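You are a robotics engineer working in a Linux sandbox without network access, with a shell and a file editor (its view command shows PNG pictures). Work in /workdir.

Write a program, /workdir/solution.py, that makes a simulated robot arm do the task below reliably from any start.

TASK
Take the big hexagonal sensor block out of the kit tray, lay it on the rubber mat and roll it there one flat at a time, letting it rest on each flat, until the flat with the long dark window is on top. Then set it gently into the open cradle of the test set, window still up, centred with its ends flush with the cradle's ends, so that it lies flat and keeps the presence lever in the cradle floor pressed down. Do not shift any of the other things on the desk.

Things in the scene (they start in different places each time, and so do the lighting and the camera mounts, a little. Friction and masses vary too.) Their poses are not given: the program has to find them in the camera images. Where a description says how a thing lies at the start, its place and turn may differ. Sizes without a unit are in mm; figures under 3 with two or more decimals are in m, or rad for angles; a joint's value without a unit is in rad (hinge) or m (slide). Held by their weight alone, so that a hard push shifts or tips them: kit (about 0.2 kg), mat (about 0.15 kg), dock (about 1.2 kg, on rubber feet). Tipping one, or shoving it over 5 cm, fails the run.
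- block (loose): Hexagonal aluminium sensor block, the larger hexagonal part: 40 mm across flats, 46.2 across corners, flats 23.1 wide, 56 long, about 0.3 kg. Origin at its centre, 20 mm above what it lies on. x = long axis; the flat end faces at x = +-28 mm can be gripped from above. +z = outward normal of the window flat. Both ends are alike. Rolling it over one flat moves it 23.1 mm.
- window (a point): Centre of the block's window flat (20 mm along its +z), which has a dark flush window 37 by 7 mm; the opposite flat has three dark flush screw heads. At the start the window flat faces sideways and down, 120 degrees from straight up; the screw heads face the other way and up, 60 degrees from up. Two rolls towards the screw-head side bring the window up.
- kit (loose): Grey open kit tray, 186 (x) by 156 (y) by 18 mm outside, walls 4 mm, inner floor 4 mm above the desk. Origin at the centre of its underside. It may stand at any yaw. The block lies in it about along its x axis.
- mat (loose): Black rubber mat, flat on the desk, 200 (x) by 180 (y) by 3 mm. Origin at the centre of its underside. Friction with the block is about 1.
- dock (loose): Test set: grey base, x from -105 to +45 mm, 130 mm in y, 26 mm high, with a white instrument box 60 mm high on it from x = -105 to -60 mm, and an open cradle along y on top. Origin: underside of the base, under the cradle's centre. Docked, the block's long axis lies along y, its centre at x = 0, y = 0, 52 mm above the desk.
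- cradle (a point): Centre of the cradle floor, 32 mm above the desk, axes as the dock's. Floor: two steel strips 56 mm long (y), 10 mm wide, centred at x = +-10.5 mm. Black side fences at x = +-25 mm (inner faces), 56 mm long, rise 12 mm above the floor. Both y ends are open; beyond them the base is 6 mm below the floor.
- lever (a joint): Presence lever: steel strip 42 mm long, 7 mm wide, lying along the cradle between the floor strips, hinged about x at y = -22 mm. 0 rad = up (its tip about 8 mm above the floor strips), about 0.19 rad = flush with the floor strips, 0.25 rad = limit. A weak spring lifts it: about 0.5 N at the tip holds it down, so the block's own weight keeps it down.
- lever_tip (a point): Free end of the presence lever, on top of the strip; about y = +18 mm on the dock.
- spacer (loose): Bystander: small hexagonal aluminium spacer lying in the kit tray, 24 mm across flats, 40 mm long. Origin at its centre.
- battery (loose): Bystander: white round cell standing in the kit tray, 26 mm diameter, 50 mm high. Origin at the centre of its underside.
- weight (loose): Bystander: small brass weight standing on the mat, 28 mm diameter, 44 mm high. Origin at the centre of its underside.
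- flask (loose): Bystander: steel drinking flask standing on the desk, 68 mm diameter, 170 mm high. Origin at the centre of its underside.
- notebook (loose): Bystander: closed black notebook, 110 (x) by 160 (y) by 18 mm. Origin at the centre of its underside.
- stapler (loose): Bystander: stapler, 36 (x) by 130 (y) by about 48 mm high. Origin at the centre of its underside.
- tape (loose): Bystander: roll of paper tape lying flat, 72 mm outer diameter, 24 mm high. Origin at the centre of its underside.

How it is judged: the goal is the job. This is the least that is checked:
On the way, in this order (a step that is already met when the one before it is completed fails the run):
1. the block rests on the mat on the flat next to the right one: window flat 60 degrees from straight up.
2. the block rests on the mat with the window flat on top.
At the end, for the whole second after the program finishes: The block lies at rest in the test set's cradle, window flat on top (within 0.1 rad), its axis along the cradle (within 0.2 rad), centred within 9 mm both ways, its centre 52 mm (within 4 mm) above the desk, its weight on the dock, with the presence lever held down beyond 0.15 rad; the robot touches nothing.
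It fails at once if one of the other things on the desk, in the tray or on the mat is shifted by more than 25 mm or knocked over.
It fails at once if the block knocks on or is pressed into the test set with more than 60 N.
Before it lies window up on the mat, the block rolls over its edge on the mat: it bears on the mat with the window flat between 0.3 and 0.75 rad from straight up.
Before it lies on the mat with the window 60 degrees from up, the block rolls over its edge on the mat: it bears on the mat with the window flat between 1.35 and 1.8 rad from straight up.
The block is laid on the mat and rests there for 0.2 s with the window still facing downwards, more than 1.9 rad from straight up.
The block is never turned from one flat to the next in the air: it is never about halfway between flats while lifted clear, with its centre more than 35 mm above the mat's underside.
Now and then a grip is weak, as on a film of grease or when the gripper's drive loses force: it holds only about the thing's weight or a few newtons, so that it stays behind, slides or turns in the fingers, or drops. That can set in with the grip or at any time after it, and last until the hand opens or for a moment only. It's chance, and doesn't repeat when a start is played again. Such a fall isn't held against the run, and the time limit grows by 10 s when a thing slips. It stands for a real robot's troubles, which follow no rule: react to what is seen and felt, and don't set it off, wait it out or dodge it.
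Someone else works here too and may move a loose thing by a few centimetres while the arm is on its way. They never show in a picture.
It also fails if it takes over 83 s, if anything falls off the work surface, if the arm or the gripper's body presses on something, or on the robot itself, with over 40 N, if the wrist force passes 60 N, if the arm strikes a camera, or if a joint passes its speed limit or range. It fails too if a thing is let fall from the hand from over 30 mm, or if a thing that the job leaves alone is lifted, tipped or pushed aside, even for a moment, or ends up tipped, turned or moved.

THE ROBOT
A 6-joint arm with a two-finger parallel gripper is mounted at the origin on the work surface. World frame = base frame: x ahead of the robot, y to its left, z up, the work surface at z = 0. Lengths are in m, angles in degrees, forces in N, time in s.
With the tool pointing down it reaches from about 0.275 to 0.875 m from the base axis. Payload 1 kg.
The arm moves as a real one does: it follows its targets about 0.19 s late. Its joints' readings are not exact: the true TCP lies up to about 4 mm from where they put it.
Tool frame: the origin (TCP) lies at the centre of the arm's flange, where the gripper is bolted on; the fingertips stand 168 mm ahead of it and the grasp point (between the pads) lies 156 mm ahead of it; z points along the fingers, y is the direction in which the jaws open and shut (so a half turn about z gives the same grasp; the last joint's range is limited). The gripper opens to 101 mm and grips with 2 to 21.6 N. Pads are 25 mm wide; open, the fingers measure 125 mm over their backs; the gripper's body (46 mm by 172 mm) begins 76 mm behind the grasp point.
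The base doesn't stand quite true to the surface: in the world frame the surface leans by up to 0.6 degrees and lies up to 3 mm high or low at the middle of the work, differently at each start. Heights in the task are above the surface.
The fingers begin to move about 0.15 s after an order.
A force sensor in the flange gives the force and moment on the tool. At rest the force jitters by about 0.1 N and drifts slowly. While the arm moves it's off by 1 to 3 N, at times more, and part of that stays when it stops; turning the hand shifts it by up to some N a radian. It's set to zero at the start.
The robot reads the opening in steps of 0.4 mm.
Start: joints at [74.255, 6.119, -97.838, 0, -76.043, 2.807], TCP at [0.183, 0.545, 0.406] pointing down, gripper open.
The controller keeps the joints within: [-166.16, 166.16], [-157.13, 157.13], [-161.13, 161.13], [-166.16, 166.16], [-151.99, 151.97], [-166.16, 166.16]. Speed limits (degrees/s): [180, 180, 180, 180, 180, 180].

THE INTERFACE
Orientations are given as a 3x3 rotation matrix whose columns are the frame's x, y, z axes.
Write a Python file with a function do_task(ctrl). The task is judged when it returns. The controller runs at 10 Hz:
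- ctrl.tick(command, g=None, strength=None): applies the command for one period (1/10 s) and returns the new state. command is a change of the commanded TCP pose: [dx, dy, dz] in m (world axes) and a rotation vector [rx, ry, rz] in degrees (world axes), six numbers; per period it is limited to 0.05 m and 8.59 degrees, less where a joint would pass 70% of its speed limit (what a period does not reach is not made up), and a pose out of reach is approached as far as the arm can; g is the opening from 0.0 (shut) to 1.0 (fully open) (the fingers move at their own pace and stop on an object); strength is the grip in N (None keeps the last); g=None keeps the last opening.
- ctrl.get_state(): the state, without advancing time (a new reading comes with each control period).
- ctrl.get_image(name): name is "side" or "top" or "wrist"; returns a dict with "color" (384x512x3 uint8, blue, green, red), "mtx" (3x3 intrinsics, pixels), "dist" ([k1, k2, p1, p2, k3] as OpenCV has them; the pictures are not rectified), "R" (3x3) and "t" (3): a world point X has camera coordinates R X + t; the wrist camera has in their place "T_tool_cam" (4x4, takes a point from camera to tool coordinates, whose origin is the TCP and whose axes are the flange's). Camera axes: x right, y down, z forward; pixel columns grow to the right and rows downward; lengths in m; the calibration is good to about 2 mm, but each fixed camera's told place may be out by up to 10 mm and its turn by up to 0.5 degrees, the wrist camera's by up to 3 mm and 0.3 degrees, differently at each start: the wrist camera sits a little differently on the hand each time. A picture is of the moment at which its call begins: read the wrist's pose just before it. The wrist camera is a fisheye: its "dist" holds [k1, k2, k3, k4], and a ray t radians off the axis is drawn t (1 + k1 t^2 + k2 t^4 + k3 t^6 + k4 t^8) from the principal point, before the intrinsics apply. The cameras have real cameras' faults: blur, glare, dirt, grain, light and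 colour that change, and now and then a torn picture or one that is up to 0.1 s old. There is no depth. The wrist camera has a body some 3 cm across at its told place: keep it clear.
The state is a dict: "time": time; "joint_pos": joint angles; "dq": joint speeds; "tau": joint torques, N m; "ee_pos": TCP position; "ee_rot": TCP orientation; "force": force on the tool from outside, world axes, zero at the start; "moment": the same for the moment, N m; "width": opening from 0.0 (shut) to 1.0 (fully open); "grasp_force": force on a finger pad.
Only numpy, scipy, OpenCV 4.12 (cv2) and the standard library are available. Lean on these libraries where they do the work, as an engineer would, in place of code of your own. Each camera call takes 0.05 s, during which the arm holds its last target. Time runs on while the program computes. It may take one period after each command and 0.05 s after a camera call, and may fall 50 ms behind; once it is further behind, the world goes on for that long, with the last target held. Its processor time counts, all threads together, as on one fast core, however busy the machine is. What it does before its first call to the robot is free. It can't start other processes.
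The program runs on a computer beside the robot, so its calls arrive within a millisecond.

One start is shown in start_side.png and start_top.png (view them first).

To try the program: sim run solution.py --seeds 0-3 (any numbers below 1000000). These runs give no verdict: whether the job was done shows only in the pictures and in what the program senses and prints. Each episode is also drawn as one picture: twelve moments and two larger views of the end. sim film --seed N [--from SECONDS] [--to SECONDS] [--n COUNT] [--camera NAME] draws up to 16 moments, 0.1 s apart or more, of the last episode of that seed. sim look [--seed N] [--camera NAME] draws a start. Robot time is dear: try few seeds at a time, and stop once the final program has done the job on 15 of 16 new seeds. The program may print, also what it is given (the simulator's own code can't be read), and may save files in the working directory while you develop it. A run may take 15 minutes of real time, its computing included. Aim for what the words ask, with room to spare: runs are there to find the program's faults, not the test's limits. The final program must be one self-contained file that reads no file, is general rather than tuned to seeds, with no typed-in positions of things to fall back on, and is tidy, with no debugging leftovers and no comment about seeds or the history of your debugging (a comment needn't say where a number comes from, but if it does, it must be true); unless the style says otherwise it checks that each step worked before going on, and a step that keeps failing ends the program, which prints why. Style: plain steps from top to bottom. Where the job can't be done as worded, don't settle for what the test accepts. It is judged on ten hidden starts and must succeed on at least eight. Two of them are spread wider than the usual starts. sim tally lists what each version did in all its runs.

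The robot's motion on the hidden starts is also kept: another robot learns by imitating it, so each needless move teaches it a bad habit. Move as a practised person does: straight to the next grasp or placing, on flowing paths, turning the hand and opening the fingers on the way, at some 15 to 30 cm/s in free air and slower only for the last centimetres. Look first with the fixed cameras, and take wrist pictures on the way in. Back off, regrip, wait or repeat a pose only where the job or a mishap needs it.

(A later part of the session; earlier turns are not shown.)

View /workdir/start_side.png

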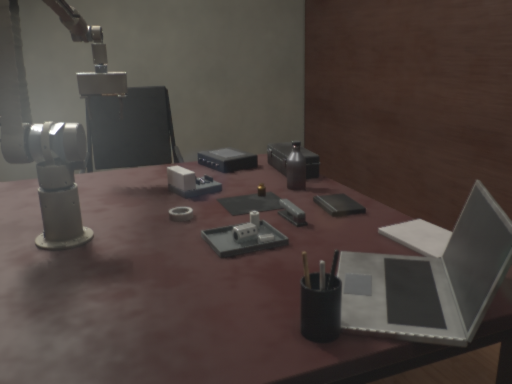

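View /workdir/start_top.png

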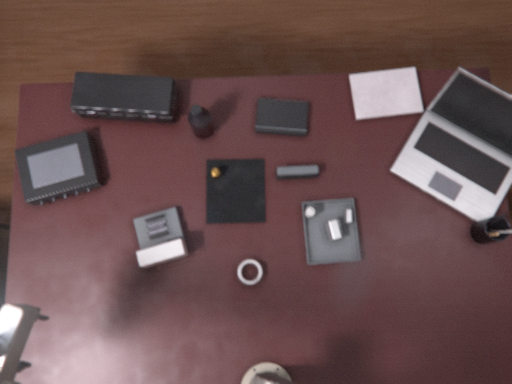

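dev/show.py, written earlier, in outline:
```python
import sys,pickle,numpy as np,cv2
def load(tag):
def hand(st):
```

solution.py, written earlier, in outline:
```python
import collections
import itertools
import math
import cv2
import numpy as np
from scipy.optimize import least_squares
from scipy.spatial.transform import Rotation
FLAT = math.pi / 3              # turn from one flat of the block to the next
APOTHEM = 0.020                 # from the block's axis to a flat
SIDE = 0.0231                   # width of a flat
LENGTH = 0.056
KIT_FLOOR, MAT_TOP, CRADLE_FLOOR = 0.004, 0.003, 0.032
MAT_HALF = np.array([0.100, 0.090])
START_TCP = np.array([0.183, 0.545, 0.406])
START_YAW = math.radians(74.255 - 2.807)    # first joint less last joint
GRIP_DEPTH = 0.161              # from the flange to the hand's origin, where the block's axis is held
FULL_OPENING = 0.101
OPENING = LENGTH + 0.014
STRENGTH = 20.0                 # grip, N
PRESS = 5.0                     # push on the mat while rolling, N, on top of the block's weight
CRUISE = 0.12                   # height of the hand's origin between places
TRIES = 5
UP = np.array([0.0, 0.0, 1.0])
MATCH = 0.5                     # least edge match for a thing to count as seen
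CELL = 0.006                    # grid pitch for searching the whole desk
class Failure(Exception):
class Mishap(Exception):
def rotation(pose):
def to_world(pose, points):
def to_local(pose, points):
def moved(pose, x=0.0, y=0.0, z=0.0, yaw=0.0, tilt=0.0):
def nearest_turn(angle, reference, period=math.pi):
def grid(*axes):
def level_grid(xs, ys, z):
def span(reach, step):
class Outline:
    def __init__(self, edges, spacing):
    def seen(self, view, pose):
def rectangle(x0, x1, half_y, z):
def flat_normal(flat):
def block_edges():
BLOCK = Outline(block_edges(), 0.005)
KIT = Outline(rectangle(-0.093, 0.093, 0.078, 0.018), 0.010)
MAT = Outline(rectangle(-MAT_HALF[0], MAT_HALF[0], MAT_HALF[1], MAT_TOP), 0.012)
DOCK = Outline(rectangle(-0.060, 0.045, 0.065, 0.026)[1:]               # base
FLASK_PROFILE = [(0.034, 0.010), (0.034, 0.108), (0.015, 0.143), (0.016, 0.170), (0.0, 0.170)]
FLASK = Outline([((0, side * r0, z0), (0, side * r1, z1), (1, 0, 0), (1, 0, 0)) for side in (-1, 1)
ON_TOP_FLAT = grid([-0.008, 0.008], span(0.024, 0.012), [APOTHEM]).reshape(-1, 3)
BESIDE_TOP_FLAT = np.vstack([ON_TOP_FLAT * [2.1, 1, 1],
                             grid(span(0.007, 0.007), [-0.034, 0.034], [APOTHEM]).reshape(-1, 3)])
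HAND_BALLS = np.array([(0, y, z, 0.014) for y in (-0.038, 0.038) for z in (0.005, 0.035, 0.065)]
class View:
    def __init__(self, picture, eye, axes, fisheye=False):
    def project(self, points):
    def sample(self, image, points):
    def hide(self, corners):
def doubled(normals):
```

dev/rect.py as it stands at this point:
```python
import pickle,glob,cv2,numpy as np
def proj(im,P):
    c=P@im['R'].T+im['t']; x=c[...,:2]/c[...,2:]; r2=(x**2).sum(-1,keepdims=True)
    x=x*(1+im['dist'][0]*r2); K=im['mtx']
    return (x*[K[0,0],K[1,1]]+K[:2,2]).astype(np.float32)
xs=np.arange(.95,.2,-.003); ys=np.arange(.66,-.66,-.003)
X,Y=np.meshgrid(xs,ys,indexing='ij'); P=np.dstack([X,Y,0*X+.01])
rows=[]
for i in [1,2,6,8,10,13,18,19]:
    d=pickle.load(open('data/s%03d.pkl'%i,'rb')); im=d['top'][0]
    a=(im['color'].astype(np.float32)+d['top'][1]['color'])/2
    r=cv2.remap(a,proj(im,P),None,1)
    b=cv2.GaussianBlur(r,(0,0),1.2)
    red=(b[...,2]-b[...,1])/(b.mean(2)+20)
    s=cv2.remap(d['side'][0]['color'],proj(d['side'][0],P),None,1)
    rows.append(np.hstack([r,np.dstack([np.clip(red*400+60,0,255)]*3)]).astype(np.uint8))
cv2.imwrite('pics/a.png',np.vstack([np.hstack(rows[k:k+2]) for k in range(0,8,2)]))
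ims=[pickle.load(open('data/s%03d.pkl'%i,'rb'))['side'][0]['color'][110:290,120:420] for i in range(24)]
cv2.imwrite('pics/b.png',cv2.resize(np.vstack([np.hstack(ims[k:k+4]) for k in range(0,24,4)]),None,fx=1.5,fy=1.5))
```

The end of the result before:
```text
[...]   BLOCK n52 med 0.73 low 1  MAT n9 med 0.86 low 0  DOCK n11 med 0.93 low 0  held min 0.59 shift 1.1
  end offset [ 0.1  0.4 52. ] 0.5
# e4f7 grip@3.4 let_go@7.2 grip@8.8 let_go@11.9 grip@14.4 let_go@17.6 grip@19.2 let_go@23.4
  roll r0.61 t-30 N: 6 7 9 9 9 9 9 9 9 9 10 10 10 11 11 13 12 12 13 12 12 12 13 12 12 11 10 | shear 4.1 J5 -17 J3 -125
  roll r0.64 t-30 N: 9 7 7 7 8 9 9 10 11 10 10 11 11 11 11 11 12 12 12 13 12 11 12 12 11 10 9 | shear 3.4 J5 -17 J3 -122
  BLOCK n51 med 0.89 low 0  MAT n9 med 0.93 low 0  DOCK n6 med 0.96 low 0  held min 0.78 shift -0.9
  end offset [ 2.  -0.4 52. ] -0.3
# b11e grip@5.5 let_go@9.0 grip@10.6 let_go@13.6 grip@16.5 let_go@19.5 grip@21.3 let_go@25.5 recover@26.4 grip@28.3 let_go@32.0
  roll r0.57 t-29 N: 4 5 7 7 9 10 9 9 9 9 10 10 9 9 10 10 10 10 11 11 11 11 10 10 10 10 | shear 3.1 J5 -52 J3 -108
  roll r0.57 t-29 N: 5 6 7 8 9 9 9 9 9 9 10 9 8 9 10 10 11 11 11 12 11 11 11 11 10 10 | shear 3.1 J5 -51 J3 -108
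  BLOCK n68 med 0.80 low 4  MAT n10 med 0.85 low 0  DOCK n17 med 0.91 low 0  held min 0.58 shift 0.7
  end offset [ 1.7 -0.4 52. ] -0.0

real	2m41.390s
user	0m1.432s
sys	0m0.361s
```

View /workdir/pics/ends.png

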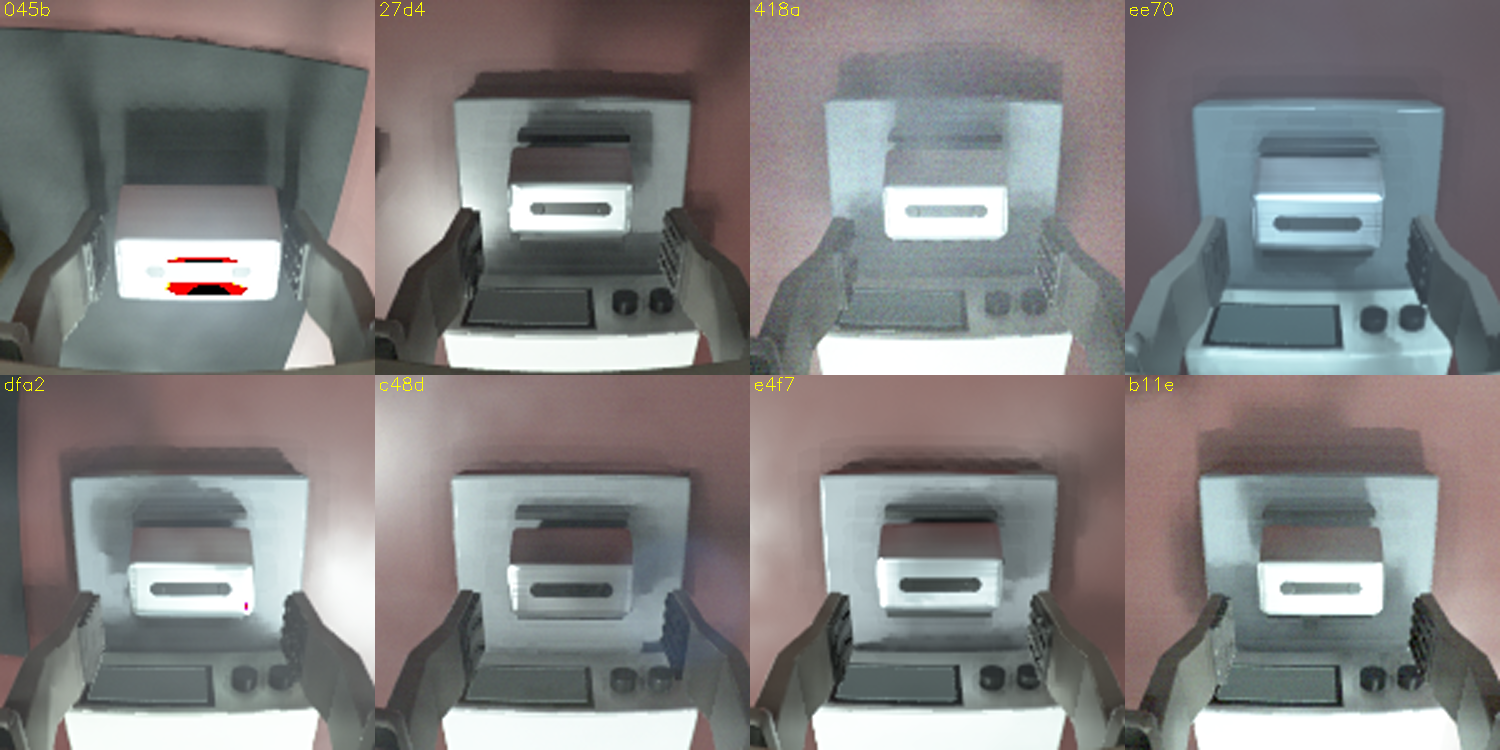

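```bash
cd /workdir; cat > dev/marks.py <<'E'
import sys,numpy as np,pickle
sys.path[:0]=['.','dev']; import solution as S; from show import *
from solution import *
rows=[]
for tag in sys.argv[1:]:
    ev=load(tag); ticks=[e for e in ev if e[0]=='tick' and e[4]=='roll']; d=-int(np.sign(hand(ticks[0][1])[4])); k=-2*d; n=0; pend=False
    for e in ev:
        if e[0]=='img': cur=e
        if e[0]=='call' and e[2]=='recover' and n: break
        if e[0]=='call' and e[2]=='roll': k+=d; n+=1
        if e[0]=='see' and e[2]=='BLOCK' and e[4]>.5:
            v=view(cur[1],cur[3],e[-1]); b=e[3]
            for flat in range(6):
                face=moved(b,tilt=flat*FLAT); sight=to_local(face,v.eye)-APOTHEM*UP; D=np.linalg.norm(sight)
                if sight[2]/D<.2: continue
                P=to_world(face,level_grid(span(.009,.0015),np.arange(-11,12)*.0023,APOTHEM))
                rows.append(dict(tag=tag,t=e[1],flat=flat,truth='W' if (flat-k)%6==0 else 'S' if (flat-k)%6==3 else '-',cos=sight[2]/D,D=D,p=v.sample(v.color,P),free=v.sample(v.free,P),faint=v.faint,n=n))
pickle.dump(rows,open('data/marks.pkl','wb'))
E
python3 dev/marks.py aec8 7917 4b3a 9d8f 045b 27d4 418a ee70 dfa2 c48d e4f7 b11e
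cat > dev/marks2.py <<'E'
import pickle,numpy as np,cv2
rows=pickle.load(open('data/marks.pkl','rb')); rng=np.random.default_rng(0); out=[]
for T in 'WS-':
    R=[r for r in rows if r['truth']==T and r['cos']>.35 and r['D']<.26]; print(T,len(R))
    R=[R[i] for i in sorted(rng.choice(len(R),90,replace=False))]
    t=[]
    for r in R:
        c=cv2.resize(r['p'],(115,65),interpolation=2).clip(0,255).astype(np.uint8); c=cv2.copyMakeBorder(c,12,2,2,2,0); cv2.putText(c,'%s f%d %.1f'%(r['tag'],r['flat'],r['cos']),(2,10),0,.35,(0,255,255)); t.append(c)
    out+= [np.hstack(t[k:k+15]) for k in range(0,90,15)]
cv2.imwrite('pics/b.png',np.vstack(out))
E
python3 dev/marks2.py
cat > dev/rollv.py <<'E'
import sys,numpy as np
sys.path[:0]=['.','dev']; import solution as S; from show import *
from scipy.spatial.transform import Rotation as Ro
ev=load(sys.argv[1]); p=S.START_TCP.copy(); R=Ro.from_euler('z',S.START_YAW)
for e in ev:
    if e[0]!='tick': continue
    p=p+e[2][:3]; R=Ro.from_rotvec(e[2][3:],degrees=True)*R
    if float(sys.argv[2])<e[1]['time']<float(sys.argv[3]): print('%.2f'%e[1]['time'],e[4],'cmd',(p-R.apply([0,0,.161]))*1000,R.as_euler('ZYX',degrees=True)[1].round(1),'meas',hand(e[1])*U,e[1]['force'],e[1]['joint_pos'][3:],round(e[1]['grasp_force']))
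E
python3 dev/rollv.py 045b 8.8 13; python3 dev/rollv.py e4f7 8.8 12.3
```

View /workdir/pics/b.png

```text
W 270
S 102
- 881
8.89 reach cmd [512.6 -40.2  24.1] 29.7 meas [514.4 -40.5  21.6   3.9  25.4] [2.  3.6 0.9] [ -1.8 -77.9  -3.5] 0
9.04 grip cmd [512.6 -40.2  24.1] 29.7 meas [513.3 -40.5  20.9   3.9  28.4] [1.2 2.9 0.8] [ -1.9 -81.   -3.3] 0
9.14 grip cmd [512.6 -40.2  24.1] 29.7 meas [512.3 -40.4  21.8   3.8  29.3] [2.  2.8 1.1] [ -2.  -81.9  -3.3] 0
9.24 grip cmd [512.6 -40.2  24.1] 29.7 meas [512.7 -40.3  23.5   3.9  29.5] [1.8 3.4 1.2] [ -2.  -82.3  -3.3] 0
9.34 grip cmd [512.6 -40.2  24.1] 29.7 meas [512.9 -40.   24.1   3.8  29.6] [1.5 3.1 1.1] [ -2.  -82.4  -3.2] 20
9.44 roll cmd [512.8 -40.   22.7] 29.6 meas [512.9 -40.   24.1   3.8  29.6] [1.5 3.2 0.4] [ -2.  -82.4  -3.2] 20
9.54 roll cmd [512.7 -40.   22.1] 29.3 meas [512.9 -40.1  24.2   3.8  29.6] [0.6 3.2 1.5] [ -2.  -82.5  -3.2] 19
9.64 roll cmd [512.3 -40.   21.8] 28.6 meas [513.  -40.   24.    3.8  29.5] [1.1 3.  2.9] [ -2.  -82.3  -3.2] 17
9.74 roll cmd [511.8 -40.   21.7] 27.4 meas [513.6 -40.   23.    3.8  29. ] [1.5 2.6 2.2] [ -2.  -81.7  -3.2] 17
9.84 roll cmd [511.1 -40.1  21.7] 25.6 meas [513.6 -40.   22.4   3.9  28. ] [2.2 2.8 2. ] [ -2.  -80.6  -3.3] 17
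9.94 roll cmd [510.4 -40.1  21.7] 23.5 meas [513.2 -40.   22.2   4.   26.6] [2.5 2.8 1.6] [ -2.  -79.1  -3.4] 17
10.04 roll cmd [509.7 -40.2  21.5] 21.3 meas [512.3 -40.1  22.2   4.   24.8] [1.5 2.7 0.6] [ -1.9 -77.2  -3.4] 17
10.14 roll cmd [509.1 -40.3  21.2] 19.7 meas [511.7 -40.1  22.6   4.   22.8] [2.6 2.9 1.1] [ -1.8 -75.1  -3.5] 17
10.24 roll cmd [508.3 -40.3  21. ] 17.6 meas [510.9 -40.   22.8   4.   20.9] [2.3 3.3 0.8] [ -1.7 -73.2  -3.6] 17
10.34 roll cmd [507.6 -40.3  20.7] 15.6 meas [510.  -40.1  22.6   4.   19. ] [1.9 2.1 0.9] [ -1.6 -71.2  -3.7] 17
10.44 roll cmd [506.7 -40.5  20.5] 13.3 meas [509.2 -40.2  22.5   4.   17. ] [1.6 2.6 1.2] [ -1.5 -69.   -3.8] 17
10.54 roll cmd [505.6 -40.6  20.2] 10.7 meas [508.4 -40.2  22.4   4.   14.9] [1.9 2.9 1.8] [ -1.3 -66.7  -4. ] 20
10.64 roll cmd [504.3 -40.7  20. ] 7.3 meas [507.7 -40.3  22.7   4.   12.5] [2.  2.5 1.6] [ -1.2 -64.1  -4.1] 20
10.74 roll cmd [503.  -40.8  19.7] 4.0 meas [506.9 -40.3  23.    4.    9.5] [1.2 2.4 1.5] [ -1.  -61.   -4.4] 20
10.84 roll cmd [501.7 -40.9  19.4] 0.9 meas [505.9 -40.4  23.2   4.    6.3] [1.8 2.2 2.1] [ -0.7 -57.5  -4.7] 20
10.94 roll cmd [500.1 -41.1  19.4] -2.9 meas [505.  -40.4  23.4   4.    3.1] [2.2 3.4 2. ] [ -0.4 -54.   -5. ] 20
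11.04 roll cmd [498.7 -41.1  19.3] -6.6 meas [503.9 -40.5  23.6   4.   -0.4] [1.8 3.3 1.8] [  0.  -50.1  -5.5] 20
11.14 roll cmd [497.3 -41.2  19.1] -10.1 meas [502.8 -40.5  23.7   4.   -4.1] [2.6 2.7 1.2] [  0.5 -45.9  -6. ] 20
11.24 roll cmd [496.3 -41.3  19. ] -12.8 meas [501.2 -40.5  23.7   4.   -7.6] [1.3 3.1 0.6] [  1.1 -41.9  -6.7] 20
11.34 roll cmd [495.5 -41.3  18.8] -14.7 meas [499.7 -40.5  23.7   4.  -10.7] [1.7 3.  0.8] [  1.8 -38.4  -7.4] 20
11.44 roll cmd [494.6 -41.4  18.6] -16.8 meas [498.6 -40.5  23.6   4.  -13.2] [2.  3.6 0.4] [  2.5 -35.5  -8.1] 20
11.54 roll cmd [494.  -41.3  18.4] -18.4 meas [497.6 -40.5  23.5   4.  -15.4] [ 1.8  3.6 -0.4] [  3.1 -32.9  -8.9] 20
11.64 roll cmd [493.6 -41.3  18.2] -19.6 meas [496.9 -40.6  23.4   4.  -17.3] [ 2.9  3.2 -0.6] [  3.8 -30.7  -9.6] 20
11.74 roll cmd [493.2 -41.3  18.1] -20.8 meas [496.3 -40.6  23.3   4.  -18.8] [2.5 3.4 0.2] [  4.4 -28.8 -10.3] 20
11.84 roll cmd [492.8 -41.3  17.9] -22.0 meas [496.  -40.6  23.2   4.  -20.1] [0.8 3.3 3.3] [  5.1 -27.3 -11. ] 20
11.94 roll cmd [491.8 -41.3  17.5] -24.5 meas [495.7 -40.6  23.    4.  -21.4] [-2.   3.5  8.4] [  5.8 -25.7 -11.8] 20
12.04 roll cmd [490.6 -41.3  17.4] -26.6 meas [495.2 -40.6  22.8   4.  -23.2] [-3.   3.2  8.9] [  7.1 -23.6 -13.1] 20
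12.14 roll cmd [489.6 -41.3  17.4] -28.3 meas [494.6 -40.6  22.7   4.  -25.3] [-2.   3.4  7.7] [  8.9 -21.  -15. ] 20
12.24 roll cmd [488.7 -41.3  17.3] -29.4 meas [494.  -40.5  22.5   4.  -27.3] [0.5 4.6 4.2] [ 11.  -18.7 -17.2] 20
12.34 roll cmd [488.4 -41.1  17. ] -30.1 meas [493.5 -40.5  22.4   3.9 -28.9] [2.8 4.5 2.6] [ 13.  -16.8 -19.2] 20
12.44 roll cmd [488.4 -41.   16.6] -30.3 meas [492.9 -40.6  22.3   3.9 -29.9] [2.4 4.5 1.9] [ 14.6 -15.6 -20.9] 20
12.54 roll cmd [488.5 -40.8  16.5] -30.3 meas [492.8 -40.6  22.2   3.9 -30.5] [0.6 4.5 6.1] [ 15.6 -14.9 -22. ] 20
12.64 roll cmd [488.4 -40.6  16.5] -30.3 meas [492.8 -40.5  22.1   3.9 -30.7] [-1.6  5.   8.6] [ 16.1 -14.6 -22.4] 20
12.74 let_go cmd [488.4 -40.6  22.1] -30.3 meas [492.8 -40.5  22.1   3.9 -30.8] [0.  4.6 6.6] [ 16.2 -14.5 -22.5] 20
12.84 let_go cmd [488.4 -40.6  22.1] -30.3 meas [487.7 -40.4  19.9   3.9 -30.1] [ 0.8  2.4 -0.3] [ 15.8 -15.1 -22.1] 0
12.94 let_go cmd [488.4 -40.6  22.1] -30.3 meas [484.3 -40.2  18.5   3.9 -29.8] [-0.5  2.5 -1. ] [ 15.5 -15.4 -21.9] 0
8.90 grip cmd [610.2  71.8  21.6] -29.7 meas [609.7  69.6  23.4  -4.6 -28.6] [0.8 0.9 0. ] [-28.3 -18.2  42.4] 0
9.00 grip cmd [610.2  71.8  21.6] -29.7 meas [609.6  70.2  23.4  -4.5 -29.3] [ 1.2  0.8 -0.1] [-30.2 -17.2  44.3] 0
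9.10 grip cmd [610.2  71.8  21.6] -29.7 meas [610.6  71.3  23.8  -4.5 -29.7] [ 1.5  0.  -0.1] [-31.  -16.7  45.1] 0
9.20 grip cmd [610.2  71.8  21.6] -29.7 meas [610.7  71.1  23.8  -4.5 -29.7] [ 2.1  0.4 -2.3] [-31.3 -16.6  45.3] 20
9.30 roll cmd [610.8  71.1  22.1] -29.7 meas [610.7  71.1  23.8  -4.4 -29.8] [-0.6 -0.6  2.7] [-31.4 -16.6  45.4] 20
9.40 roll cmd [610.8  70.9  22. ] -29.2 meas [610.7  71.2  23.8  -4.4 -29.7] [-1.2 -1.2  4.4] [-31.2 -16.6  45.2] 20
9.50 roll cmd [611.   70.7  22.1] -28.2 meas [610.8  71.2  23.8  -4.4 -29.5] [-2.2 -1.1  5.9] [-30.2 -16.9  44.2] 20
9.60 roll cmd [611.2  70.5  22.5] -26.8 meas [611.   71.2  23.9  -4.4 -28.9] [-2.7  0.   5.9] [-28.2 -17.7  42.1] 20
9.70 roll cmd [611.6  70.3  22.9] -24.9 meas [611.3  71.2  24.   -4.4 -27.9] [-2.8  0.8  6.2] [-25.1 -19.   39.1] 20
9.80 roll cmd [612.1  70.3  23.4] -22.5 meas [611.8  71.2  24.3  -4.4 -26.4] [-2.7  0.6  5.9] [-21.4 -21.   35.4] 20
9.90 roll cmd [612.8  70.1  23.8] -19.8 meas [612.4  71.2  24.7  -4.4 -24.4] [-2.3  1.9  5.7] [-17.5 -23.6  31.5] 20
10.00 roll cmd [613.8  70.2  24.2] -16.7 meas [613.2  71.2  25.1  -4.4 -22. ] [-2.7  2.   5.4] [-13.9 -26.8  27.8] 20
10.10 roll cmd [614.8  70.2  24.6] -13.3 meas [614.2  71.2  25.6  -4.4 -19.3] [-2.6  1.8  5.6] [-10.6 -30.5  24.4] 20
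10.20 roll cmd [616.   70.2  24.9] -9.7 meas [615.3  71.1  26.   -4.4 -16.2] [-1.9  1.9  6. ] [ -7.8 -34.6  21.5] 20
10.30 roll cmd [617.3  70.1  25.1] -6.0 meas [616.6  71.1  26.5  -4.4 -12.8] [-2.   1.4  7.3] [ -5.5 -39.   19.1] 20
10.40 roll cmd [618.6  70.1  25.3] -2.1 meas [618.   71.   26.8  -4.4  -9.2] [-1.5  1.5  7.4] [ -3.6 -43.6  17.1] 20
10.50 roll cmd [620.   70.   25.5] 1.9 meas [619.5  70.9  27.2  -4.3  -5.4] [-1.7  0.6  6.8] [ -2.  -48.4  15.4] 20
10.60 roll cmd [621.4  69.9  25.5] 5.8 meas [621.   70.7  27.4  -4.3  -1.6] [-1.3  0.6  7.6] [ -0.6 -53.3  14. ] 20
10.70 roll cmd [622.8  69.7  25.4] 9.6 meas [622.5  70.6  27.5  -4.3   2.3] [-1.6  1.1  8. ] [  0.5 -58.1  12.9] 20
10.80 roll cmd [624.   69.6  25.3] 13.2 meas [624.1  70.5  27.5  -4.3   6.2] [-1.   0.4  9.6] [  1.4 -62.8  12.1] 20
10.90 roll cmd [625.2  69.5  25.3] 16.6 meas [625.6  70.3  27.4  -4.3   9.9] [-1.5  0.8  8.8] [  2.2 -67.4  11.4] 20
11.00 roll cmd [626.2  69.4  25.2] 19.8 meas [627.   70.2  27.2  -4.3  13.4] [-0.6  2.   8.5] [  2.8 -71.7  10.8] 20
11.10 roll cmd [627.1  69.4  25.1] 22.6 meas [628.3  70.1  27.   -4.3  16.7] [-0.   1.1  9.6] [  3.4 -75.6  10.4] 20
11.20 roll cmd [627.9  69.4  25. ] 25.0 meas [629.5  70.   26.7  -4.3  19.8] [0.6 0.8 8.7] [  3.8 -79.3  10.1] 20
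11.30 roll cmd [628.6  69.3  25. ] 27.0 meas [630.5  69.9  26.4  -4.3  22.5] [0.8 0.3 8.9] [  4.2 -82.5   9.8] 20
11.40 roll cmd [629.1  69.2  25.1] 28.6 meas [631.4  69.8  26.1  -4.3  24.8] [1.2 0.8 9. ] [  4.5 -85.2   9.7] 20
11.50 roll cmd [629.5  69.2  25.2] 29.6 meas [632.1  69.7  25.8  -4.3  26.7] [1.4 0.3 9.5] [  4.8 -87.5   9.6] 20
11.60 roll cmd [629.7  69.2  25.5] 30.2 meas [632.6  69.7  25.6  -4.3  28.1] [1.9 1.  8.9] [  5.  -89.2   9.5] 20
11.70 roll cmd [629.8  69.2  25.9] 30.3 meas [632.9  69.7  25.5  -4.3  29. ] [2.  0.9 8.5] [  5.1 -90.3   9.4] 20
11.80 roll cmd [629.9  69.2  26.3] 30.3 meas [633.1  69.7  25.5  -4.3  29.5] [2.  1.1 7.6] [  5.2 -90.9   9.4] 20
11.90 roll cmd [630.   69.2  26.6] 30.3 meas [633.2  69.7  25.4  -4.3  29.7] [1.5 0.9 7. ] [  5.2 -91.1   9.4] 20
12.00 let_go cmd [630.   69.2  25.4] 30.3 meas [633.2  69.6  25.4  -4.3  29.8] [1.7 0.7 7. ] [  5.2 -91.2   9.4] 20
12.10 let_go cmd [630.   69.2  25.4] 30.3 meas [633.7  70.4  22.7  -4.3  29.6] [ 2.7  1.  -0.1] [  5.3 -90.8   9.4] 0
12.20 let_go cmd [630.   69.2  25.4] 30.3 meas [627.5  70.1  17.9  -4.4  30.6] [-0.2  0.4 -0.5] [  5.4 -91.1   9.4] 0
```

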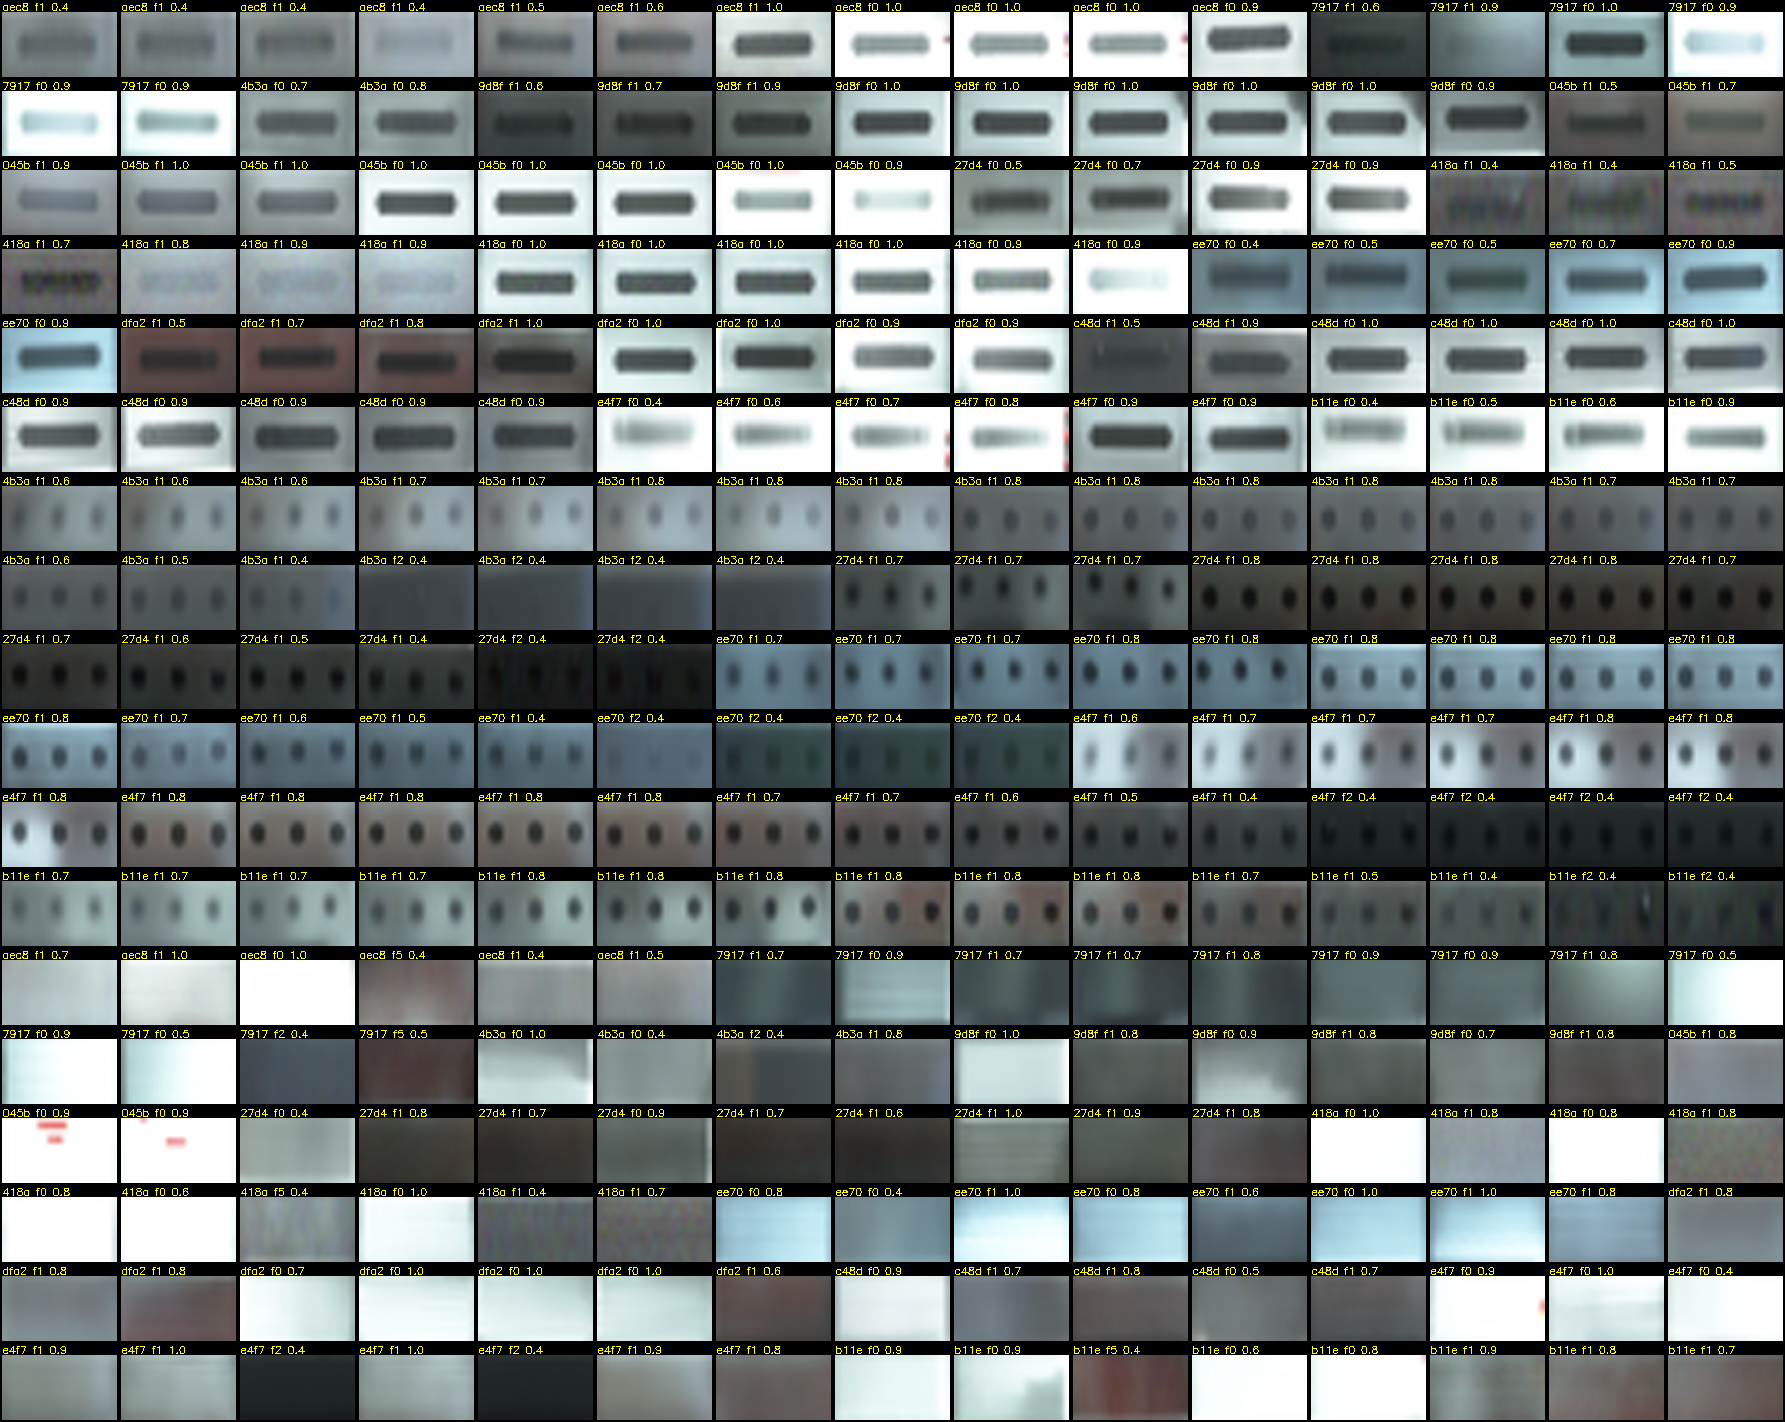

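```bash
cd /workdir; python3 dev/show.py b11e 23.6 27.4 | cut -c1-100; python3 dev/show.py 27d4 22.7 26 | cut -c1-100; python3 dev/rollv.py dfa2 15.4 19
```

```text
23.69 set_down [535.2 222.5 121.1  20.1  -0. ] F [-1.8  1.4 -4.1] w 56.2 g 19.9
       23.74 held [ 0.7  0.2 -3.3] 4.1 m 0.74 [ 0.2 -0.9 -0.4]
       23.74 DOCK [535.7 346.1  -6.1  18.7   0. ] m 0.92 True 
23.84 set_down [535.4 261.6 120.4  19.7  -0.1] F [-0.9  2.8 -3.9] w 56.2 g 19.9
       23.89 held [ 0.8  0.  -5.7] 2.0 m 0.66 [ 0.2 -0.9 -0.4]
       23.89 DOCK [535.8 345.5  -5.2  19.    0. ] m 0.90 True 
23.99 set_down [536.  296.5 120.2  19.3  -0.2] F [ 0.4  2.9 -4.2] w 56.2 g 19.9
       24.04 held [  0.1   0.  -24.3] -17.1 m 0.58 [ 0.2 -0.9 -0.4]
       24.04 DOCK [535.3 345.6  -5.7  19.1   0. ] m 0.84 True 
24.14 set_down [535.8 323.6 119.6  19.1  -0.1] F [ 0.4  2.1 -4.1] w 56.2 g 19.9
       24.19 held [ 0.6  0.1 -2.8] 4.4 m 0.85 [ 0.2 -0.9 -0.4]
       24.19 DOCK [535.2 345.6  -6.4  19.    0. ] m 0.78 True 
24.29 set_down [536.4 339.3 112.6  19.   -0.2] F [-1.3  0.7 -2.9] w 56.2 g 19.9
       24.34 held [ 0.6  0.1 -2.5] 4.5 m 0.87 [ 0.2 -0.9 -0.4]
       24.34 DOCK [534.1 345.1  -6.5  18.9   0. ] m 0.92 True 
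24.44 set_down [536.1 344.1  94.8  18.9  -0.1] F [-1.3  1.7 -3.2] w 56.2 g 19.9
       24.49 held [ 0.6  0.1 -2.6] 4.2 m 0.83 [ 0.2 -0.9 -0.4]
       24.49 DOCK [534.3 345.6  -6.9  18.5   0. ] m 0.96 True 
24.59 set_down [535.3 344.8  77.1  18.9   0. ] F [-0.5  1.3 -3.4] w 56.2 g 19.9
       24.64 held [ 0.6  0.2 -2.7] 3.9 m 0.93 [ 0.2 -0.9 -0.4]
       24.64 DOCK [535.1 346.2 -11.3  19.3   0. ] m 0.91 True 
24.74 set_down [535.  345.1  63.8  18.8   0. ] F [-1.7  0.5 -4.1] w 56.2 g 19.9
       24.79 held [ 0.6  0.2 -2.7] 3.9 m 0.69 [ 0.2 -0.9 -0.4]
24.89 set_down [534.6 345.4  55.4  18.8  -0. ] F [-1.   0.7 -4.4] w 56.2 g 19.9
24.99 set_down [534.3 345.3  53.1  18.8   0. ] F [-1.4 -0.  -3.7] w 56.2 g 19.9
25.09 set_down [535.  345.9  52.   18.8  -0.1] F [-0.3 -0.2 -3.3] w 56.2 g 19.9
25.19 set_down [534.9 346.   50.4  18.8  -0.1] F [-0.5 -0.6 -3. ] w 56.2 g 19.9
25.29 set_down [534.6 345.7  48.6  18.8  -0.1] F [-1.4 -0.2 -3.3] w 56.2 g 19.9
25.39 set_down [534.7 345.8  47.9  18.8  -0.1] F [-2.1 -0.8 -1.8] w 56.2 g 19.9
25.49 set_down [535.3 346.1  47.7  18.8  -0.1] F [-2.1 -0.6  0.9] w 56.2 g 19.9
== (25.49, 'let_go')
25.59 let_go [536.2 346.5  47.6  18.8  -0.3] F [-2.1 -0.6  3.1] w 56.2 g 19.9
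25.69 let_go [536.5 347.1  47.1  18.8  -0.4] F [-0.5  1.1  0.9] w 59.3 g 0.0
25.79 let_go [534.2 345.5  46.4  18.8   0. ] F [-1.6  0.5  0.7] w 68.4 g 0.0
       25.84 BLOCK [540.  347.6  45.4  19.    0. ] m 0.89 False [ 7.  -6.1 -1.8 -1.3 -5.  -1.3]
25.94  [534.2 345.6  47.6  18.8   0. ] F [-0.4  0.7  0.4] w 69.9 g 0.0
       25.99 BLOCK [539.6 347.5  45.4  18.8   0. ] m 0.85 True [ 7.3 -6.5 -1.6 -0.8 -5.1 -1.1]
26.09  [532.6 344.5  55.7  18.8   0.2] F [-1.4  1.7 -0.4] w 69.9 g 0.0
       26.14 BLOCK [539.9 347.5  45.4  19.3   0. ] m 0.93 True [ 7.5 -6.8 -1.5 -0.4 -5.4 -1. ]
26.24  [534.5 345.7  79.8  18.8  -0.1] F [-0.9 -0.4  0.6] w 69.9 g 0.0
       26.29 BLOCK [539.9 347.3  45.3  19.3   0. ] m 0.90 True [ 7.8 -7.2 -1.3 -0.1 -5.8 -0.9]
26.39  [535.5 346.3  99.2  18.8  -0.3] F [-1.5 -0.9  0.3] w 69.9 g 0.0
       26.44 BLOCK [539.9 347.3  45.4  19.1   0. ] m 0.90 True [ 8.  -7.4 -1.2  0.6 -6.1 -0.8]
       26.44 DOCK [533.9 345.3  -7.3  18.5   0. ] m 0.89 True 
== (26.44, 'recover')
26.54 recover [534.3 345.6 103.9  18.8  -0. ] F [-1.   0.2 -0.2] w 69.9 g 0.0
== (26.54, 'find_block')
26.64 find_block [533.5 345.2 104.4  18.8   0.1] F [-1.3  0.5 -0. ] w 69.9 g 0.0
26.74 find_block [533.9 345.2 105.7  18.8   0.1] F [-0.7  0.3 -0.2] w 69.9 g 0.0
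26.84 find_block [534.1 345.5 106.7  18.8   0. ] F [-0.9  0.4 -0.1] w 69.9 g 0.0
26.94 find_block [534.1 345.4 106.9  18.8   0. ] F [-0.9  0.1  0.1] w 69.9 g 0.0
       27.37 BLOCK [540.  347.2  45.   19.1   0. ] m 0.88 False [ 4.1 -3.8 -0.5  0.7 -3.2 -0.4]
       22.72 held [ 0.2 -0.  -3.8] 1.0 m 0.93 [ 0.3 -1.4 -0.4]
       22.72 DOCK [561.4 350.4  -1.2 332.6   0. ] m 0.82 True 
22.82 set_down [548.9 270.2 118.5 -26.7   0. ] F [ 4.   0.5 -4.3] w 56.2 g 20.0
       22.87 held [ 0.3 -0.  -3.7] 1.1 m 0.86 [ 0.3 -1.4 -0.4]
       22.87 DOCK [561.5 350.2  -2.4 333.7   0. ] m 0.60 True 
22.97 set_down [554.  304.5 117.7 -26.8   0. ] F [ 4.3  0.8 -4.3] w 56.2 g 20.0
       23.02 held [ 0.4  0.1 -2.8] 1.4 m 0.88 [ 0.3 -1.4 -0.4]
       23.02 DOCK [560.7 349.7  -1.6 333.2   0. ] m 0.89 True 
23.12 set_down [557.6 330.6 117.2 -26.7   0.1] F [ 3.7 -0.4 -2.7] w 56.2 g 20.0
       23.17 held [ 0.3 -0.1 -3. ] 1.4 m 0.88 [ 0.3 -1.4 -0.4]
       23.17 DOCK [560.9 349.9  -1.4 333.9   0. ] m 0.93 True 
23.27 set_down [560.3 344.6 110.8 -26.7  -0. ] F [ 2.7 -0.4 -2.7] w 56.2 g 20.0
       23.32 held [ 0.4  0.1 -2.8] 1.3 m 0.91 [ 0.3 -1.4 -0.4]
       23.32 DOCK [561.6 351.9  -4.2 333.8   0. ] m 0.91 True 
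23.42 set_down [560.9 348.7  94.3 -26.7   0. ] F [ 3.9 -1.  -3.7] w 56.2 g 20.0
       23.47 held [ 0.4  0.1 -2.9] 1.4 m 0.90 [ 0.3 -1.4 -0.4]
       23.47 DOCK [562.8 351.3  -7.1 333.9   0. ] m 0.87 True 
23.57 set_down [561.1 349.5  78.3 -26.6   0. ] F [ 2.9 -1.1 -3.5] w 56.2 g 20.0
       23.62 held [ 0.4  0.1 -2.5] 1.6 m 0.79 [ 0.3 -1.4 -0.4]
23.72 set_down [560.9 349.7  66.2 -26.5   0. ] F [ 2.3 -1.5 -3.7] w 56.2 g 20.0
       23.77 held [ 0.4  0.1 -2.6] 1.5 m 0.77 [ 0.3 -1.4 -0.4]
23.87 set_down [560.7 349.8  59.9 -26.5  -0. ] F [ 2.7 -2.1 -3.1] w 56.2 g 20.0
23.97 set_down [561.  350.2  58.7 -26.5  -0. ] F [ 2.4 -2.1 -2.5] w 56.2 g 20.0
24.07 set_down [561.3 350.5  57.3 -26.5  -0.1] F [ 2.5 -2.3 -2.7] w 56.2 g 20.0
24.17 set_down [561.1 350.4  55.5 -26.4  -0.1] F [ 2.3 -2.1 -2.1] w 56.2 g 20.0
24.27 set_down [561.  350.3  54.6 -26.4  -0. ] F [ 2.1 -2.7 -1.2] w 56.2 g 20.0
24.37 set_down [561.4 350.5  54.4 -26.4  -0.1] F [ 1.7 -2.7  1.3] w 56.2 g 19.9
== (24.37, 'let_go')
24.47 let_go [562.  350.6  54.3 -26.4  -0.1] F [ 1.4 -2.6  3.1] w 56.2 g 19.9
24.57 let_go [562.8 351.5  53.7 -26.4  -0.2] F [ 3.9 -1.2 -0.6] w 59.3 g 0.0
24.67 let_go [560.2 349.9  52.7 -26.4   0. ] F [ 2.3 -2.4 -0.2] w 68.4 g 0.0
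       24.72 BLOCK [563.3 350.6  50.6 -26.4  -0. ] m 0.84 False [ 7.8 -5.9 -2.   5.4 -5.9 -0.5]
24.82  [560.3 350.1  54.1 -26.4   0. ] F [ 3.7 -1.8 -0.3] w 69.9 g 0.0
       24.87 BLOCK [563.1 350.7  50.5 -26.2  -0. ] m 0.85 True [ 8.  -6.  -1.8  5.9 -6.3 -0.4]
24.97  [558.9 349.   62.2 -26.4   0.1] F [ 3.3 -1.6 -0.1] w 69.9 g 0.0
       25.02 BLOCK [563.2 350.6  50.6 -26.2  -0. ] m 0.86 True [ 8.2 -5.9 -1.6  6.3 -6.7 -0.4]
25.12  [560.9 350.3  86.6 -26.4  -0.1] F [ 3.3 -1.4  2.2] w 69.9 g 0.0
       25.17 BLOCK [563.1 350.5  50.5 -26.4   0. ] m 0.83 True [ 8.4 -6.3 -1.5  6.7 -7.  -0.3]
25.27  [561.9 350.9 105.2 -26.4  -0.1] F [ 2.6 -1.7  0.7] w 69.9 g 0.0
       25.32 BLOCK [561.1 351.8  50.6 -24.9  -0. ] m 0.84 True [ 8.5 -6.5 -1.3  7.  -7.3 -0.3]
       25.32 DOCK [561.  350.1   5.8 333.8   0. ] m 0.84 True 
15.42 grip cmd [501.4 -96.   23.8] 29.6 meas [501.9 -95.4  21.4  -8.2  29.3] [0.6 5.  0.8] [  0.2 -82.    0.4] 0
15.52 grip cmd [501.4 -96.   23.8] 29.6 meas [502.2 -96.1  22.5  -8.2  29.4] [0.2 4.3 1.2] [  0.1 -82.2   0.4] 20
15.62 roll cmd [502.1 -96.1  21.1] 29.4 meas [502.2 -96.1  22.5  -8.2  29.4] [0.6 4.6 0.1] [  0.2 -82.2   0.4] 20
15.72 roll cmd [502.1 -96.2  20.5] 29.1 meas [502.2 -96.1  22.5  -8.2  29.4] [0.6 5.1 0. ] [  0.2 -82.2   0.3] 20
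15.82 roll cmd [502.  -96.1  20. ] 28.8 meas [502.2 -96.1  22.5  -8.2  29.4] [-0.1  5.3  1.9] [  0.2 -82.1   0.4] 20
15.92 roll cmd [501.6 -96.   19.9] 27.6 meas [502.1 -96.1  22.5  -8.2  29.1] [-0.3  5.2  4.2] [  0.2 -81.9   0.4] 20
16.02 roll cmd [501.  -95.9  20.1] 26.0 meas [501.9 -96.   22.6  -8.2  28.4] [-0.   5.4  4.9] [  0.2 -81.1   0.3] 20
16.12 roll cmd [500.2 -95.8  20.4] 23.9 meas [501.5 -96.   22.7  -8.2  27.1] [-1.5  4.9  6.4] [  0.2 -79.8   0.3] 20
16.22 roll cmd [499.2 -95.7  20.8] 21.4 meas [500.9 -95.9  23.   -8.2  25.4] [-1.5  4.7  6.9] [  0.2 -78.    0.3] 20
16.32 roll cmd [498.  -95.6  21.4] 18.5 meas [500.1 -95.8  23.3  -8.2  23.2] [-1.4  5.   6.3] [  0.2 -75.7   0.3] 20
16.42 roll cmd [496.7 -95.4  21.9] 15.3 meas [499.2 -95.7  23.6  -8.2  20.6] [-1.3  5.5  5.3] [  0.2 -73.    0.3] 20
16.52 roll cmd [495.3 -95.2  22.2] 11.8 meas [498.2 -95.5  24.   -8.2  17.6] [-1.5  5.4  4.9] [  0.2 -69.8   0.3] 20
16.62 roll cmd [493.7 -94.9  22.5] 8.1 meas [497.  -95.3  24.3  -8.2  14.4] [-1.1  6.3  4.1] [  0.2 -66.3   0.3] 20
16.72 roll cmd [492.1 -94.6  22.6] 4.3 meas [495.7 -95.1  24.5  -8.2  10.8] [-1.1  5.8  3.3] [  0.2 -62.5   0.4] 20
16.82 roll cmd [490.5 -94.3  22.5] 0.4 meas [494.3 -94.9  24.7  -8.2   7.1] [-1.3  5.2  3.1] [  0.2 -58.5   0.4] 20
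16.92 roll cmd [488.8 -94.1  22.3] -3.5 meas [492.8 -94.7  24.9  -8.2   3.2] [-1.3  5.4  1.7] [  0.1 -54.2   0.4] 20
17.02 roll cmd [487.2 -93.8  21.8] -7.2 meas [491.3 -94.5  24.9  -8.2  -0.7] [-0.5  4.9  1.4] [  0.1 -49.8   0.5] 20
17.12 roll cmd [485.9 -93.6  21.3] -10.5 meas [489.9 -94.2  24.8  -8.2  -4.5] [-0.4  6.4  0.3] [  0.  -45.5   0.6] 20
17.22 roll cmd [485.  -93.4  20.6] -12.6 meas [488.5 -94.   24.6  -8.2  -8. ] [-0.1  5.5 -0.4] [ -0.  -41.4   0.6] 20
17.32 roll cmd [484.5 -93.3  19.9] -14.0 meas [487.5 -93.9  24.4  -8.2 -10.9] [ 0.4  5.3 -1.2] [ -0.1 -38.    0.7] 20
17.42 roll cmd [484.  -93.2  19.1] -15.4 meas [486.8 -93.7  24.2  -8.2 -12.9] [0.2 5.3 0. ] [ -0.2 -35.5   0.8] 20
17.52 roll cmd [483.4 -93.   18.4] -17.0 meas [486.2 -93.6  23.9  -8.2 -14.6] [-1.7  5.6  1.5] [ -0.2 -33.6   0.8] 20
17.62 roll cmd [482.1 -92.8  17.6] -19.8 meas [485.7 -93.6  23.7  -8.2 -16.1] [-3.1  6.1  3.3] [ -0.3 -31.6   0.9] 20
17.72 roll cmd [480.7 -92.6  17. ] -22.7 meas [485.  -93.4  23.4  -8.2 -18.3] [-4.1  6.7  4.9] [ -0.4 -29.    1. ] 20
17.82 roll cmd [479.4 -92.3  16.7] -25.1 meas [484.1 -93.3  23.1  -8.2 -20.9] [-4.   6.5  4.7] [ -0.6 -25.7   1.2] 20
17.92 roll cmd [478.3 -92.   16.4] -27.1 meas [483.2 -93.1  22.7  -8.2 -23.5] [-2.9  5.5  3.1] [ -0.9 -22.3   1.5] 20
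18.02 roll cmd [477.4 -91.9  16.1] -28.7 meas [482.3 -93.   22.3  -8.2 -25.9] [-1.3  6.   1.1] [ -1.1 -19.2   1.8] 20
18.12 roll cmd [477.  -91.8  16. ] -29.5 meas [481.6 -92.9  22.   -8.2 -27.8] [ 0.9  4.6 -1.7] [ -1.5 -16.5   2.1] 20
18.22 roll cmd [476.9 -91.8  15.9] -29.9 meas [480.8 -92.8  21.8  -8.2 -29.1] [ 1.4  4.7 -1.8] [ -1.8 -14.7   2.4] 20
18.32 roll cmd [477.  -91.8  15.9] -30.1 meas [480.6 -92.7  21.6  -8.2 -29.9] [-1.8  5.   2.3] [ -2.  -13.6   2.7] 20
18.42 roll cmd [476.7 -91.8  15.8] -30.4 meas [480.5 -92.7  21.5  -8.2 -30.3] [-5.   5.5  7.7] [ -2.1 -13.    2.8] 20
18.52 roll cmd [476.2 -91.8  16. ] -30.4 meas [480.4 -92.7  21.5  -8.2 -30.7] [-5.2  5.3  8.3] [ -2.2 -12.5   2.9] 20
18.62 roll cmd [475.6 -91.7  16.2] -30.4 meas [480.4 -92.7  21.5  -8.2 -30.9] [-2.6  4.8  5.5] [ -2.3 -12.2   2.9] 20
18.72 let_go cmd [475.6 -91.7  21.5] -30.4 meas [480.3 -92.7  21.6  -8.2 -31. ] [ 1.2  4.  -0.2] [ -2.3 -12.1   2.9] 20
18.82 let_go cmd [475.6 -91.7  21.5] -30.4 meas [475.6 -91.9  20.2  -8.3 -30.3] [-1.2  5.1 -1.6] [ -2.2 -12.9   2.9] 0
18.92 let_go cmd [475.6 -91.7  21.5] -30.4 meas [470.5 -91.2  17.1  -8.3 -29.8] [-2.2  5.2 -3.1] [ -2.1 -13.2   2.9] 0
```

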